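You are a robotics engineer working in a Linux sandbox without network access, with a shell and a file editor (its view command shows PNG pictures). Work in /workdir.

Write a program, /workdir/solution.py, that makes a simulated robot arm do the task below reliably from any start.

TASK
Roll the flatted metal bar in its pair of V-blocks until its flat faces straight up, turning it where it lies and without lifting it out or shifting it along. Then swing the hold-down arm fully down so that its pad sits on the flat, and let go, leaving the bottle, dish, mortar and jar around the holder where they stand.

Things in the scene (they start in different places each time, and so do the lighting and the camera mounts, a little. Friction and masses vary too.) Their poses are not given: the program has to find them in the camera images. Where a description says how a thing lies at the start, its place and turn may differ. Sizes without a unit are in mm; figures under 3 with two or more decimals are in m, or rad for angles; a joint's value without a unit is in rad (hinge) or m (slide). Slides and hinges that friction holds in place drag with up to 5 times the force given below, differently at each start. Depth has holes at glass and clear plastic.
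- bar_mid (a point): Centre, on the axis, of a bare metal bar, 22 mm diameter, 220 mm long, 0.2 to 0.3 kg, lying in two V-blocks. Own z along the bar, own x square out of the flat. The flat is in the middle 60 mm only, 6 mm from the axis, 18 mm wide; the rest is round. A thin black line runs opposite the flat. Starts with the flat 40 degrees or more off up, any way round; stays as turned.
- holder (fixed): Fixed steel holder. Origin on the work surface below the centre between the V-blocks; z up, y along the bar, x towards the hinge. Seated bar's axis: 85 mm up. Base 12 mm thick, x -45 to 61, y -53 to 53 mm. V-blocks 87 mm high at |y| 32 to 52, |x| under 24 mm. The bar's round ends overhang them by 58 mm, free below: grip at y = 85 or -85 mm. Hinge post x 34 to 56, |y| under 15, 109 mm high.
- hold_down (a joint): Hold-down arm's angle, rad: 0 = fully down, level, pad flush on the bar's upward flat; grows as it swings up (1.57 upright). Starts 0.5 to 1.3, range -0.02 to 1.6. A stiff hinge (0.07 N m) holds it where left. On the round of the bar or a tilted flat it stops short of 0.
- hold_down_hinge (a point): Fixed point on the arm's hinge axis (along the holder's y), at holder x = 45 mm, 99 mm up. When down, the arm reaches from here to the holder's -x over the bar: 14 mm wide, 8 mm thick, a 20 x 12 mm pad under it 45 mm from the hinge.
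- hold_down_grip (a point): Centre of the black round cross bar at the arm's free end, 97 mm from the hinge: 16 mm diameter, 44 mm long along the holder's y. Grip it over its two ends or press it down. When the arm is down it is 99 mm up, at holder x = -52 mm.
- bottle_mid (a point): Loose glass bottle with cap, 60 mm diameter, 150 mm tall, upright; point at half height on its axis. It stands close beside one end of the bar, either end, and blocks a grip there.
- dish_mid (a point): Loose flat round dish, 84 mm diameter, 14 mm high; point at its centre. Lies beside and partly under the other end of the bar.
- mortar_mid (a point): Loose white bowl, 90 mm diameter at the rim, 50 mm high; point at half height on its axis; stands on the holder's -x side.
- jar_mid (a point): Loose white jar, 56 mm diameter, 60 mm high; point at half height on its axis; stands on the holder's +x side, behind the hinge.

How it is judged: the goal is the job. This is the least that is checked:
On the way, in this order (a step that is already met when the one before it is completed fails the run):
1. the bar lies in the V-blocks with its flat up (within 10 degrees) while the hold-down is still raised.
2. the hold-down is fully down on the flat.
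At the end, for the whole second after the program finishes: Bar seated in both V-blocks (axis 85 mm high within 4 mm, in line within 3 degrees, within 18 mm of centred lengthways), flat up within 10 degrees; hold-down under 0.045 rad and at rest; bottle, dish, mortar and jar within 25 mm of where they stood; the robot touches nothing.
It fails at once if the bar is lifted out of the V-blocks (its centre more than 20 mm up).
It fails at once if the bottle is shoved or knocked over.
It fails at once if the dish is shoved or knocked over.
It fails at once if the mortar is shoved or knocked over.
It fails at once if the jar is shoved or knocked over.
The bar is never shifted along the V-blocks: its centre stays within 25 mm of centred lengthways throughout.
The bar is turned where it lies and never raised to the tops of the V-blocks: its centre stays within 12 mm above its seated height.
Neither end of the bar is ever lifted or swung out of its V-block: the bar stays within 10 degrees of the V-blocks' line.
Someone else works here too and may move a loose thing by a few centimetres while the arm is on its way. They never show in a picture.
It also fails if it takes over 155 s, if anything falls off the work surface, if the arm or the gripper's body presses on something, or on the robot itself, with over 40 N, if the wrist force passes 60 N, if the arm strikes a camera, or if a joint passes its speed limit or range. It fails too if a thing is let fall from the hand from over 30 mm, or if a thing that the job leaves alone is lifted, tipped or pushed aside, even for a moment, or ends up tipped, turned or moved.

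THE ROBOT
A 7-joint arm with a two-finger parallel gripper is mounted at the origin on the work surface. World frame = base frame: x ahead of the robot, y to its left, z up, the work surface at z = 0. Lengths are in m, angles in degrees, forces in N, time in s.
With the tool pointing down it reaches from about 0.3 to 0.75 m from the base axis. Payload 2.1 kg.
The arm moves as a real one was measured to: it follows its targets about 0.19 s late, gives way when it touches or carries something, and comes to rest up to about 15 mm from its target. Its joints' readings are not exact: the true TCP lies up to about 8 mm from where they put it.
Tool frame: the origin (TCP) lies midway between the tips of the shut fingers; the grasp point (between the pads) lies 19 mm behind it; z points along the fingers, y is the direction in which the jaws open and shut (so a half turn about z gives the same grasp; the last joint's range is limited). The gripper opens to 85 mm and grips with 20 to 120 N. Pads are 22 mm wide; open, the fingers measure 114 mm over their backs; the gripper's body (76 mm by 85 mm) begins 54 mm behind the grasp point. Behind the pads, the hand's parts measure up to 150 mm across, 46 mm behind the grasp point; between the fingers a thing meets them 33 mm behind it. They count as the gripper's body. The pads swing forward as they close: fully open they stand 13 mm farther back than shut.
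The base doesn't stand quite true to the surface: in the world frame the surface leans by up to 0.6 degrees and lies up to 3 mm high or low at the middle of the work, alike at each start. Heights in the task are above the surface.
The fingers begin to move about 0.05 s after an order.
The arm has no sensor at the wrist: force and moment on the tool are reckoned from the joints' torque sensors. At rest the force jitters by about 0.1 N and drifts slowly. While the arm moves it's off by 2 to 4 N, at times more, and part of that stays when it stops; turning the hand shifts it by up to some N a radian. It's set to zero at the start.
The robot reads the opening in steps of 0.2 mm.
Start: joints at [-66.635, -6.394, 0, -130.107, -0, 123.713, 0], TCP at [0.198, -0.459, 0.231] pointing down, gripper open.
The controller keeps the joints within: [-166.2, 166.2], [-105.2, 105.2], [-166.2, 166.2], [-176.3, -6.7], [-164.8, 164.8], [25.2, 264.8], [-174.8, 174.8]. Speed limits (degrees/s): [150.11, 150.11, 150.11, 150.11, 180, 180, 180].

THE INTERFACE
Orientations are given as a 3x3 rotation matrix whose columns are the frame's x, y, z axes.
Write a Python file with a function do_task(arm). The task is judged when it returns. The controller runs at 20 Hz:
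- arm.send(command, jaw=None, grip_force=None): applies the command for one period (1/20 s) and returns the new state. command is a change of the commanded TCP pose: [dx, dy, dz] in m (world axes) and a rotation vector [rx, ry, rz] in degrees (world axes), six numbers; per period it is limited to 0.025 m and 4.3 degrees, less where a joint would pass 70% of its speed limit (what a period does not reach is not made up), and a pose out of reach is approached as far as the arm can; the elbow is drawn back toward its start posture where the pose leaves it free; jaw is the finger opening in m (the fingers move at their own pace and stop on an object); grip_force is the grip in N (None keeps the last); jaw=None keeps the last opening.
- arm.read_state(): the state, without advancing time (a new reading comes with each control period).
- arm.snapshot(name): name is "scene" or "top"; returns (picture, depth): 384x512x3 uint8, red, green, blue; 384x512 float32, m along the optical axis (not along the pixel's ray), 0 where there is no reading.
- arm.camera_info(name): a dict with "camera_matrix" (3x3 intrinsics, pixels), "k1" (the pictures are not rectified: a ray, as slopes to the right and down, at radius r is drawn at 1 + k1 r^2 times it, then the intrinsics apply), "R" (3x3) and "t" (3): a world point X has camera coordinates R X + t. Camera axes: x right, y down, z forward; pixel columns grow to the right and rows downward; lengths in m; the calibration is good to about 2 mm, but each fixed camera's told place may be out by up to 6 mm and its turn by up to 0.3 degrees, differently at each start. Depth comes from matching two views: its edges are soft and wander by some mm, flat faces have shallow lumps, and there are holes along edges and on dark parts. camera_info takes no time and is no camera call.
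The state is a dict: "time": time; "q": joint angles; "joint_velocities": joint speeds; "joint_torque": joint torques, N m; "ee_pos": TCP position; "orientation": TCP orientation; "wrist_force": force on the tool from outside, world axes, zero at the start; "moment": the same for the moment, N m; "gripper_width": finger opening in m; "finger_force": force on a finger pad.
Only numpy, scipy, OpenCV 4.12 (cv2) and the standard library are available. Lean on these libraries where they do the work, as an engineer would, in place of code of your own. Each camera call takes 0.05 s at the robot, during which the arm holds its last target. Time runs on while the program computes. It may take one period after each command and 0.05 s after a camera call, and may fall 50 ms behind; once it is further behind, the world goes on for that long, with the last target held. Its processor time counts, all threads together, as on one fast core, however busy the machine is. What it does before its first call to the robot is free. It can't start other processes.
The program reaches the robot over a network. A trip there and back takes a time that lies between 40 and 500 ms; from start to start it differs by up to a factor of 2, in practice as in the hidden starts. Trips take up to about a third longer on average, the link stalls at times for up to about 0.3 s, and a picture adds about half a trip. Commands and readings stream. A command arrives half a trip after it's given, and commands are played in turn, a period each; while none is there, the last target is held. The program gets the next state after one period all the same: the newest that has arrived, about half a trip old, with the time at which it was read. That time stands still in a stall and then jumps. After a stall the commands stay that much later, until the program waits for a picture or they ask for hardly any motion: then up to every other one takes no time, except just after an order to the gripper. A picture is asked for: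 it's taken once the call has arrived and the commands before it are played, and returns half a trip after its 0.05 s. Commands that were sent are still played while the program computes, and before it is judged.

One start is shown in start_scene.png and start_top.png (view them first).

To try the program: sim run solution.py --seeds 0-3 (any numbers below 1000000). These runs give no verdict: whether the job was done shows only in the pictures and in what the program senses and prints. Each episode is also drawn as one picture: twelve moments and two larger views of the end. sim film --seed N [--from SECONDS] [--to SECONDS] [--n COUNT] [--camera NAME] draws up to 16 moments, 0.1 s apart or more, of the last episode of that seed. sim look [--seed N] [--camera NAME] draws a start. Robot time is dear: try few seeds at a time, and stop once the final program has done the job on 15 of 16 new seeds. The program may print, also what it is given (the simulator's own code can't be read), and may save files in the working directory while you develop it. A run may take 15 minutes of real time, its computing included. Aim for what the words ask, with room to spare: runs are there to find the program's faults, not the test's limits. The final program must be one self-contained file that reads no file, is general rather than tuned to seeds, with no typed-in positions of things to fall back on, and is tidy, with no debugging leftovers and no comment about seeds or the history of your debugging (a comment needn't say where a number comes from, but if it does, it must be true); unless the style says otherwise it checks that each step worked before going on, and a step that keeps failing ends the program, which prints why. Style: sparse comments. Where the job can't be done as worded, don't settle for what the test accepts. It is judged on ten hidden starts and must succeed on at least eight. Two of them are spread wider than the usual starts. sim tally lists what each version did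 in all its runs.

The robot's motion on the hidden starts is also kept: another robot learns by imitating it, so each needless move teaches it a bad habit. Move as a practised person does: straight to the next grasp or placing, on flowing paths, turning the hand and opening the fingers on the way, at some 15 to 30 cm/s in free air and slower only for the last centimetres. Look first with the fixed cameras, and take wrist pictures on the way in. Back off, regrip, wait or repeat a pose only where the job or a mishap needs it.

View /workdir/start_scene.png

View /workdir/start_top.png

```bash
cd /workdir; ls -la; sim --help; sim run --help; sim look --help; nproc; python3 -V; python3 -c "import matplotlib"
```

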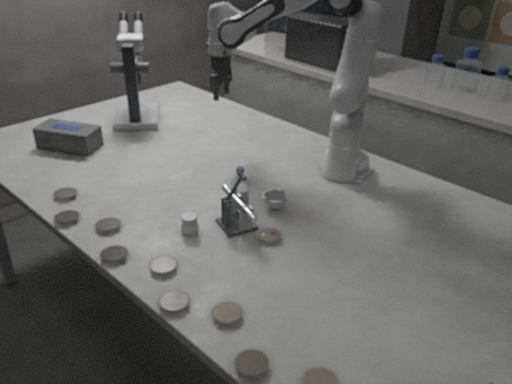

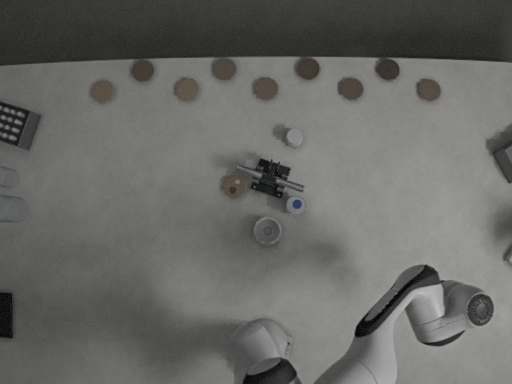

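```text
total 488
drwxr-xr-x  3 agent agent   4096 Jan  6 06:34 .
drwxr-xr-x 23 root  root    4096 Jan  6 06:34 ..
drwxr-xr-x  2 agent agent   4096 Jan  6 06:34 pics
-rw-r--r--  1 agent agent 251008 Jan  1  1970 start_scene.png
-rw-r--r--  1 agent agent 230242 Jan  1  1970 start_top.png
usage: sim [-h] {run,look,film,tally} ...

positional arguments:
  {run,look,film,tally}

options:
  -h, --help            show this help message and exit
usage: sim run [-h] [--seeds SEEDS] [--film] program

positional arguments:
  program

options:
  -h, --help     show this help message and exit
  --seeds SEEDS
  --film
usage: sim look [-h] [--seed SEED] [--camera CAMERA]

options:
  -h, --help       show this help message and exit
  --seed SEED
  --camera CAMERA
4
Python 3.13.15
Traceback (most recent call last):
  File "<string>", line 1, in <module>
    import matplotlib
ModuleNotFoundError: No module named 'matplotlib'
```

```bash
cd /workdir; ls pics; sim film --help; sim look --seed 1; sim look --seed 1 --camera top; sim look --seed 1 --camera wrist; ls pics; python3 -c "
import cv2
a=cv2.imread('start_top.png')[120:250,200:330];b=cv2.imread('start_scene.png')[140:270,170:300]
import numpy as np
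cv2.imwrite('z.png',cv2.resize(np.hstack([a,b]),None,fx=6,fy=6,interpolation=cv2.INTER_CUBIC))"
```

View /workdir/z.png

```text
usage: sim film [-h] [--seed SEED] [--from START] [--to STOP] [--n N]
                [--camera CAMERA]

options:
  -h, --help       show this help message and exit
  --seed SEED
  --from START
  --to STOP
  --n N
  --camera CAMERA
picture: /workdir/pics/look_1.png
picture: /workdir/pics/look_2.png
look_1.png
look_2.png
refused: cameras: scene, top
```

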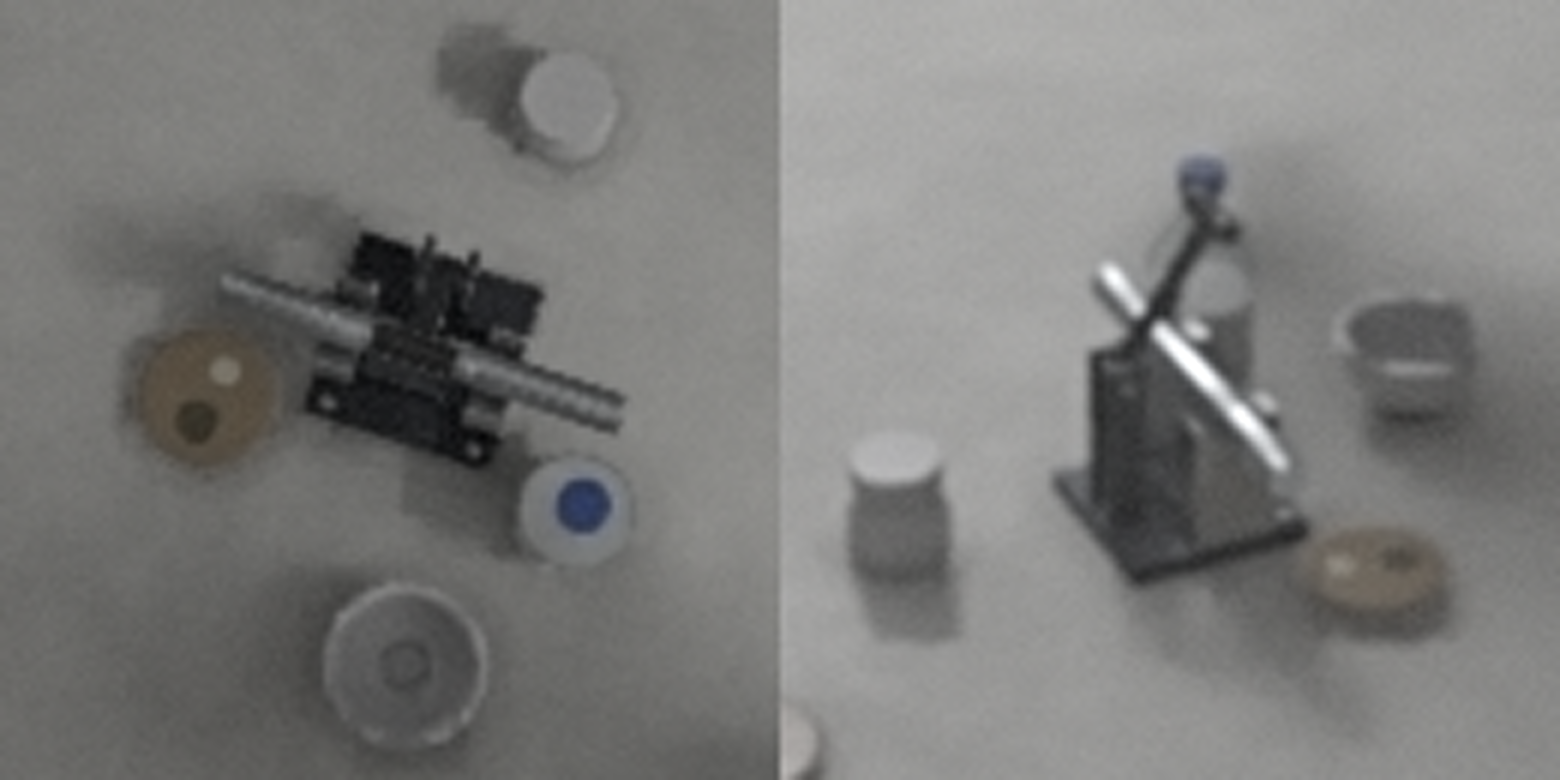

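```bash
cd /workdir; mkdir -p data; cat > grab.py <<'E'
import numpy as np, pickle, time, os
def do_task(arm):
    d={'state':arm.read_state()}
    for c in ('top','scene'):
        d[c+'_info']=arm.camera_info(c)
        d[c]=[]
        for i in range(4):
            d[c].append(arm.snapshot(c)); print(c, arm.read_state()['time'])
    n=len([f for f in os.listdir('/workdir/data') if f.startswith('g')])
    pickle.dump(d,open('/workdir/data/g%02d_%d.pkl'%(n,int(time.time()*1000)%100000),'wb'))
    print(n, d['top_info'], d['scene_info'], d['state'])
E
time sim run grab.py --seeds 0-0; ls data pics
```

```text
seed 0: ran (6.65 s)
  peaks (forces smoothed over 0.04 s; joint_speed as a share of its limit): {'wrist_N': 0.04, 'joint_speed': 0.0}
  printed:
    top 0.45
    top 1.125
    top 1.7917
    top 2.4667
    scene 3.1417
    scene 3.8
    scene 4.475
    scene 5.1333
    0 {'camera_matrix': array([[469.23978567,   0.        , 257.5234545 ],
           [  0.        , 469.23978567, 181.44007097],
           [  0.        ,   0.        ,   1.        ]]), 'k1': -0.16930026500460524, 'R': array([[-0.00733158, -0.99996296,  0.0045091 ],
           [-0.99529228,  0.0068614 , -0.09667569],
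           [ 0.09664117, -0.00519666, -0.99530572]]), 't': array([-5.63185516e-04,  5.32671494e-01,  1.46717031e+00])} {'camera_matrix': array([[516.83748888,   0.        , 250.58957601],
           [  0.        , 516.83748888, 190.49459006],
           [  0.        ,   0.        ,   1.        ]]), 'k1': 0.06497726711407346, 'R': array([[-0.71252081,  0.70158926,  0.00930655],
           [ 0.36278832,  0.37972936, -0.85099368],
           [-0.600582  , -0.6029744 , -0.52509346]]), 't': array([ 0.34960166, -0.08417791,  1.99012262])} {'time': 0.0, 'q': array([-6.66355751e+01, -6.36682273e+00,  1.10979304e-03, -1.30111539e+02,
           -5.34396843e-06,  1.23706695e+02,  1.10358493e-03]), 'joint_velocities': array([-0.04965903, -0.01517657, -0.03286583,  0.00707511,  0.05119284,
            0.04399941, -0.03845498]), 'joint_torque': array([  0.13134584, -26.83498665,   0.06857922,  22.87109642,
             0.66290141,   2.38803054,   0.02804109]), 'ee_pos': array([ 0.19825595, -0.45890037,  0.23103233]), 'orientation': array([[ 3.96577927e-01, -9.18001023e-01, -2.65223116e-04],
           [-9.18000821e-01, -3.96578015e-01,  6.08295947e-04],
           [-6.63597958e-04,  2.23829329e-06, -9.99999780e-01]]), 'wrist_force': array([0., 0., 0.]), 'moment': array([-0.00253891, -0.00164226, -0.00381893]), 'finger_force': 0.0, 'gripper_width': 0.085329}
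1 run
data:
g00_15076.pkl

pics:
look_1.png
look_2.png

real	0m7.518s
user	0m0.028s
sys	0m0.000s
```

```bash
cd /workdir; sed -i 's/; print(c, arm.read_state.*//; s/print(n, .*/print(n)/' grab.py; for s in 1 2 3 4 5 6 7 8 9 10 11; do sim run grab.py --seeds $s-$s | grep -v peaks| tr '\n' ' '; done; ls data pics
cat > common.py <<'E'
import numpy as np, cv2, pickle, glob
def load(i): return pickle.load(open(sorted(glob.glob('/workdir/data/g*.pkl'))[i],'rb'))
def proj(info,P):
    c=np.asarray(P)@info['R'].T+info['t']; x=c[...,:2]/c[...,2:]
    x=x*(1+info['k1']*(x**2).sum(-1,keepdims=True)); K=info['camera_matrix']
    return x*[K[0,0],K[1,1]]+K[:2,2]
E
cat > v.py <<'E'
from common import *
for cam in ('top','scene'):
  T=[]
  for i in range(12):
    d=load(i); im=np.mean([s[0] for s in d[cam]],0).astype(np.uint8)[...,::-1]
    u,v=proj(d[cam+'_info'],[.55,0,.06]).astype(int)
    T.append(cv2.resize(im[v-80:v+80,u-80:u+80],None,fx=3,fy=3,interpolation=cv2.INTER_CUBIC))
  cv2.imwrite(cam+'.png',np.vstack([np.hstack(T[i:i+4]) for i in (0,4,8)]))
E
python3 v.py
```

View /workdir/top.png

View /workdir/scene.png

```text
seed 1: ran (7.82 s)   printed:     1 1 run seed 2: ran (7.87 s)   printed:     2 1 run seed 3: ran (7.32 s)   printed:     3 1 run seed 4: ran (6.53 s)   printed:     4 1 run seed 5: ran (7.87 s)   printed:     5 1 run seed 6: ran (7.8 s)   printed:     6 1 run seed 7: ran (7.82 s)   printed:     7 1 run seed 8: ran (7.85 s)   printed:     8 1 run seed 9: ran (7.49 s)   printed:     9 1 run seed 10: ran (7.86 s)   printed:     10 1 run seed 11: ran (7.91 s)   printed:     11 1 run data:
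g00_15076.pkl
g01_30044.pkl
g02_37086.pkl
g03_43704.pkl
g04_49840.pkl
g05_56660.pkl
g06_63808.pkl
g07_70992.pkl
g08_78302.pkl
g09_85007.pkl
g10_92412.pkl
g11_99046.pkl

pics:
look_1.png
look_2.png
```

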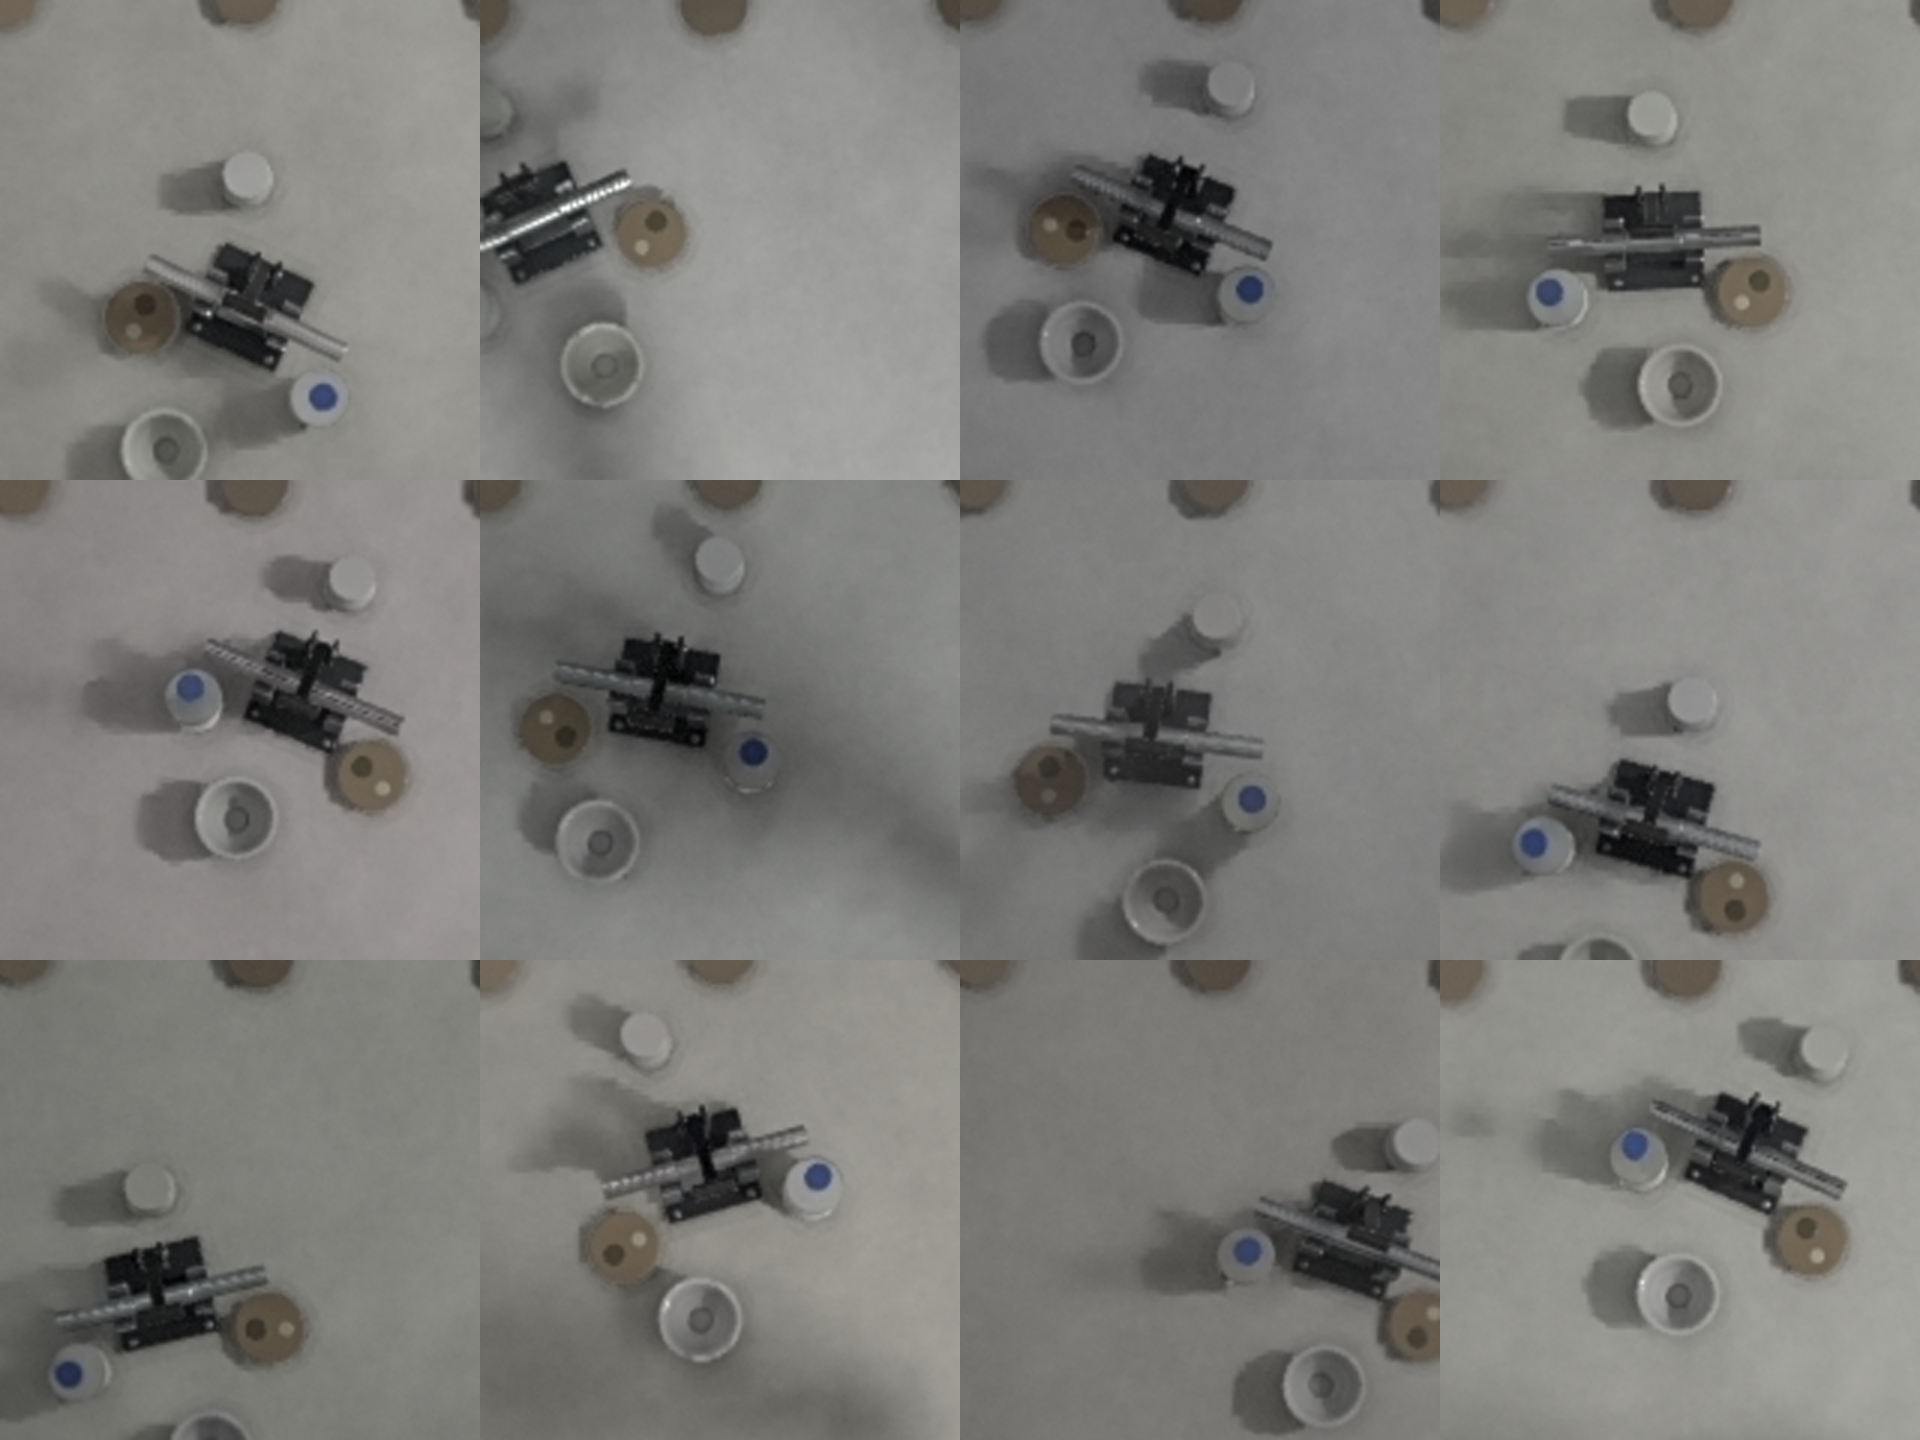

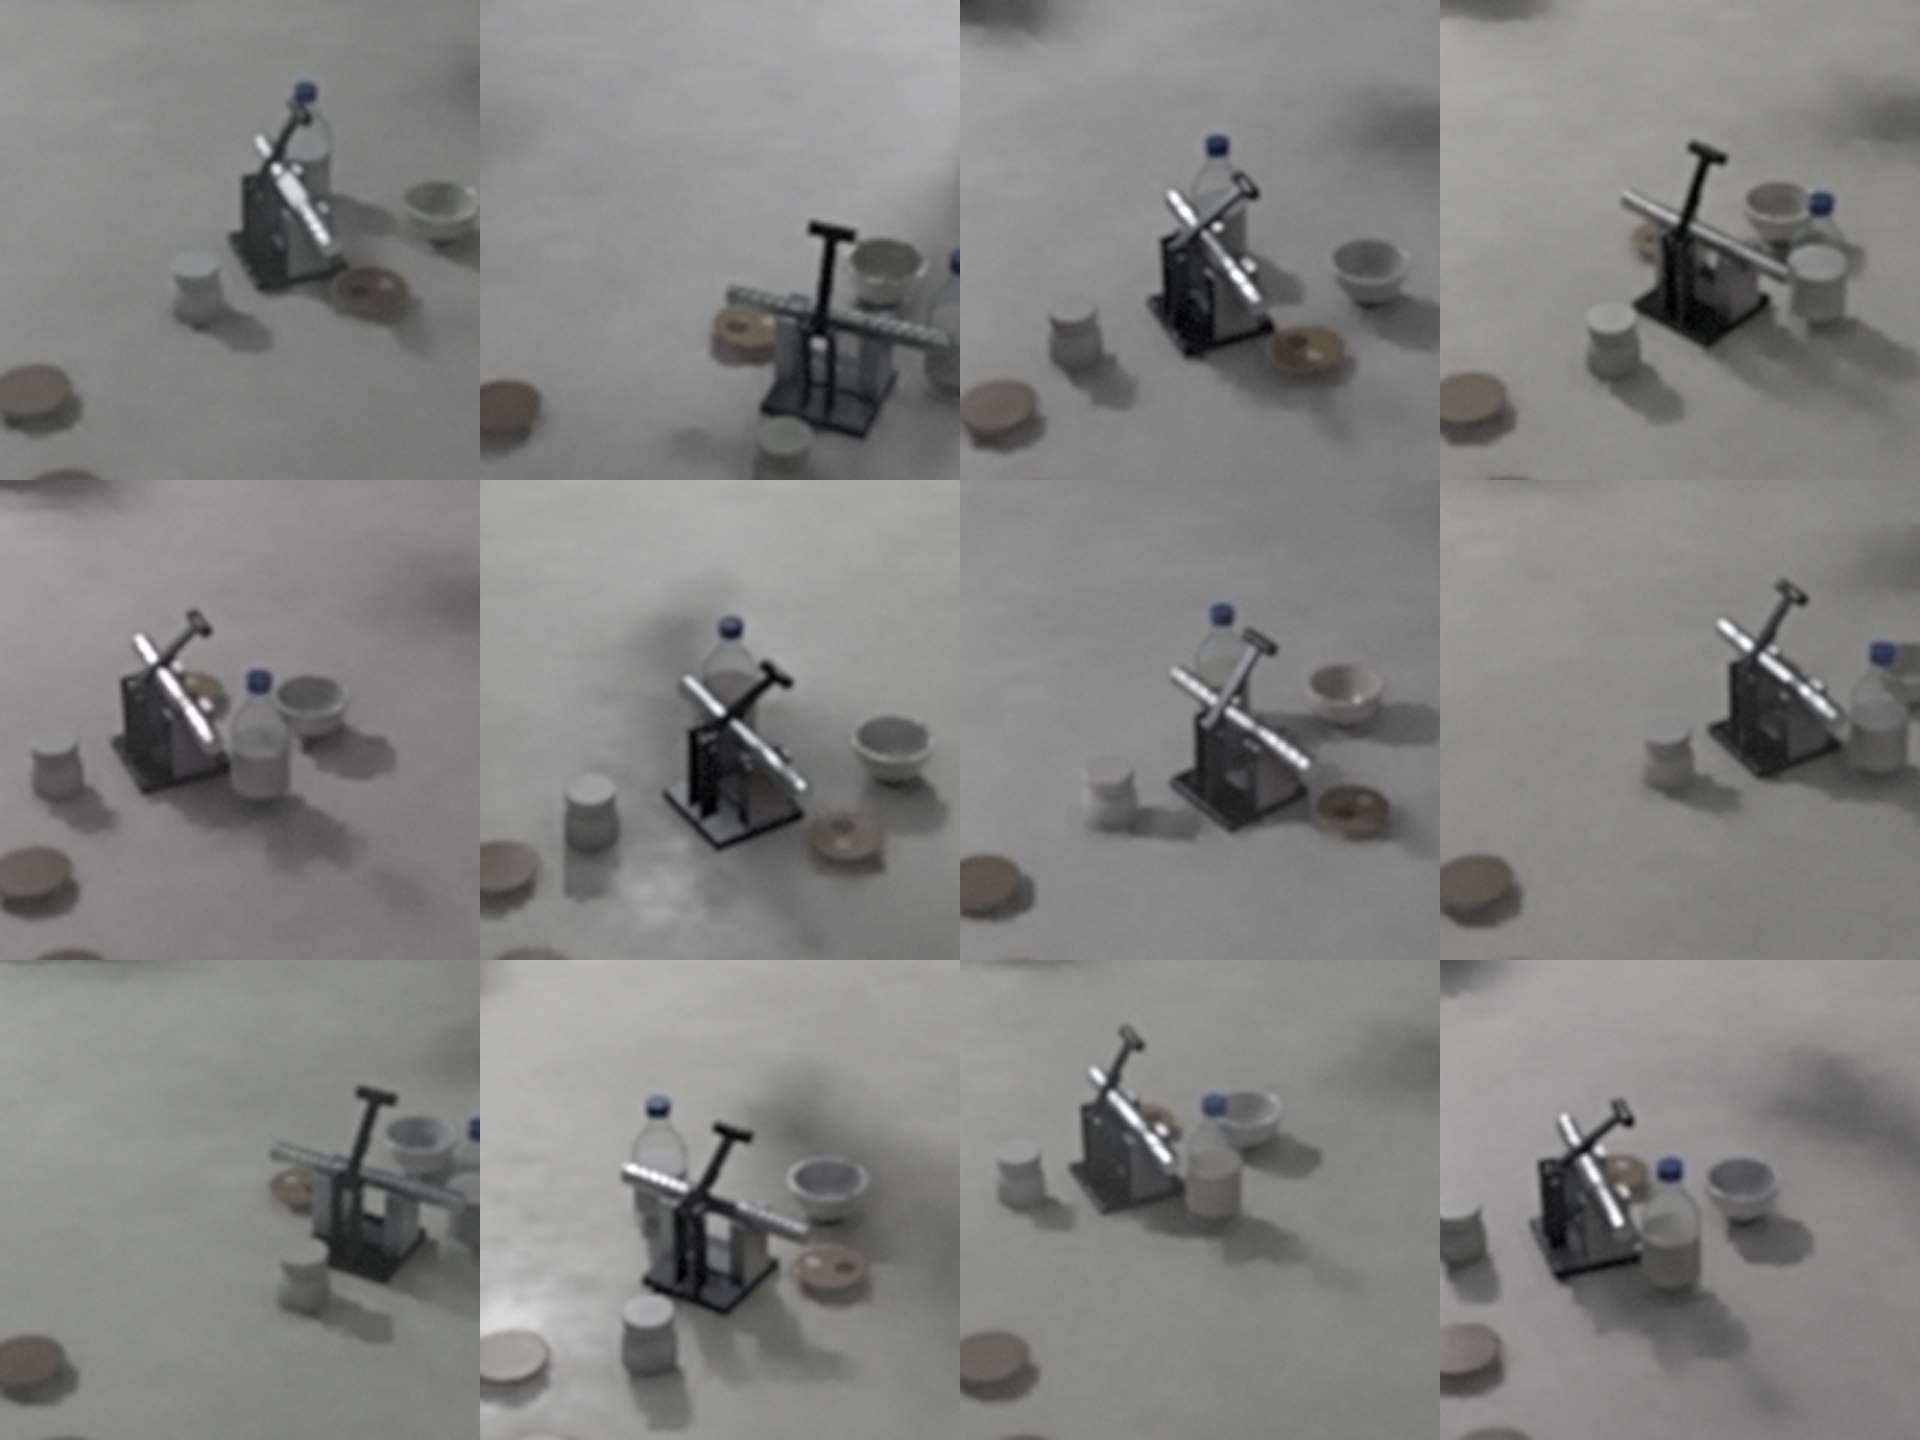

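```bash
cd /workdir; cat >> common.py <<'E'
def rays(info):
    K=info['camera_matrix']; v,u=np.mgrid[:384,:512]
    d=np.stack([(u-K[0,2])/K[0,0],(v-K[1,2])/K[1,1]],-1); x=d.copy()
    for _ in range(12): x=d/(1+info['k1']*(x**2).sum(-1,keepdims=True))
    return np.dstack([x,np.ones((384,512))])
def cloud(info,dep): return (rays(info)*dep[...,None]-info['t'])@info['R']
E
cat > v2.py <<'E'
from common import *
C=[]
for cam in ('top','scene'):
  T=[]
  for i in range(12):
    d=load(i); im=d[cam][0][0][...,::-1]; dep=d[cam][0][1]; P=cloud(d[cam+'_info'],dep)
    if cam=='top':
        g=cv2.blur(im.mean(2),(25,25)); m=np.full_like(g,255); m[110:260,170:350]=g[110:260,170:350]
        v,u=np.unravel_index(m.argmin(),m.shape); r=rays(d['top_info'])[v,u]*1.46; C.append((r-d['top_info']['t'])@d['top_info']['R'])
    u,v=proj(d[cam+'_info'],[*C[i][:2],.085]).astype(int)
    z=cv2.applyColorMap(np.clip((P[...,2]+.02)/.22*255,0,255).astype(np.uint8),cv2.COLORMAP_TURBO); z[dep==0]=0
    T.append(cv2.resize(np.hstack([im[v-40:v+40,u-50:u+50],z[v-40:v+40,u-50:u+50]]),None,fx=3.3,fy=3.3,interpolation=cv2.INTER_NEAREST))
    if i<3:
        print(cam,'img noise',np.std(d[cam][0][0].astype(float)-d[cam][1][0])/1.41,'dep noise',np.median(np.abs(dep-d[cam][1][1])[v-40:v+40,u-50:u+50]))
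  cv2.imwrite(cam+'.png',np.vstack([np.hstack(T[i:i+3]) for i in (0,3,6,9)]))
print(np.round(C,3)); np.save('C.npy',C)
E
python3 v2.py
```

View /workdir/top.png

View /workdir/scene.png

```text
top img noise 1.4268721556764146 dep noise 0.0034363866
top img noise 1.56395500744989 dep noise 0.0035088658
top img noise 1.69401115764902 dep noise 0.0035721064
scene img noise 2.2486482280386726 dep noise 0.0048524737
scene img noise 2.4407370829193358 dep noise 0.0038895607
scene img noise 2.424285213309954 dep noise 0.0047136545
[[ 0.475 -0.002  0.053]
 [ 0.581  0.206  0.087]
 [ 0.571  0.037  0.089]
 [ 0.557  0.036  0.087]
 [ 0.579 -0.051  0.09 ]
 [ 0.571  0.059  0.074]
 [ 0.524  0.056  0.071]
 [ 0.442  0.035  0.057]
 [ 0.454  0.094  0.066]
 [ 0.601  0.021  0.092]
 [ 0.516 -0.154  0.088]
 [ 0.605 -0.063  0.098]]
```

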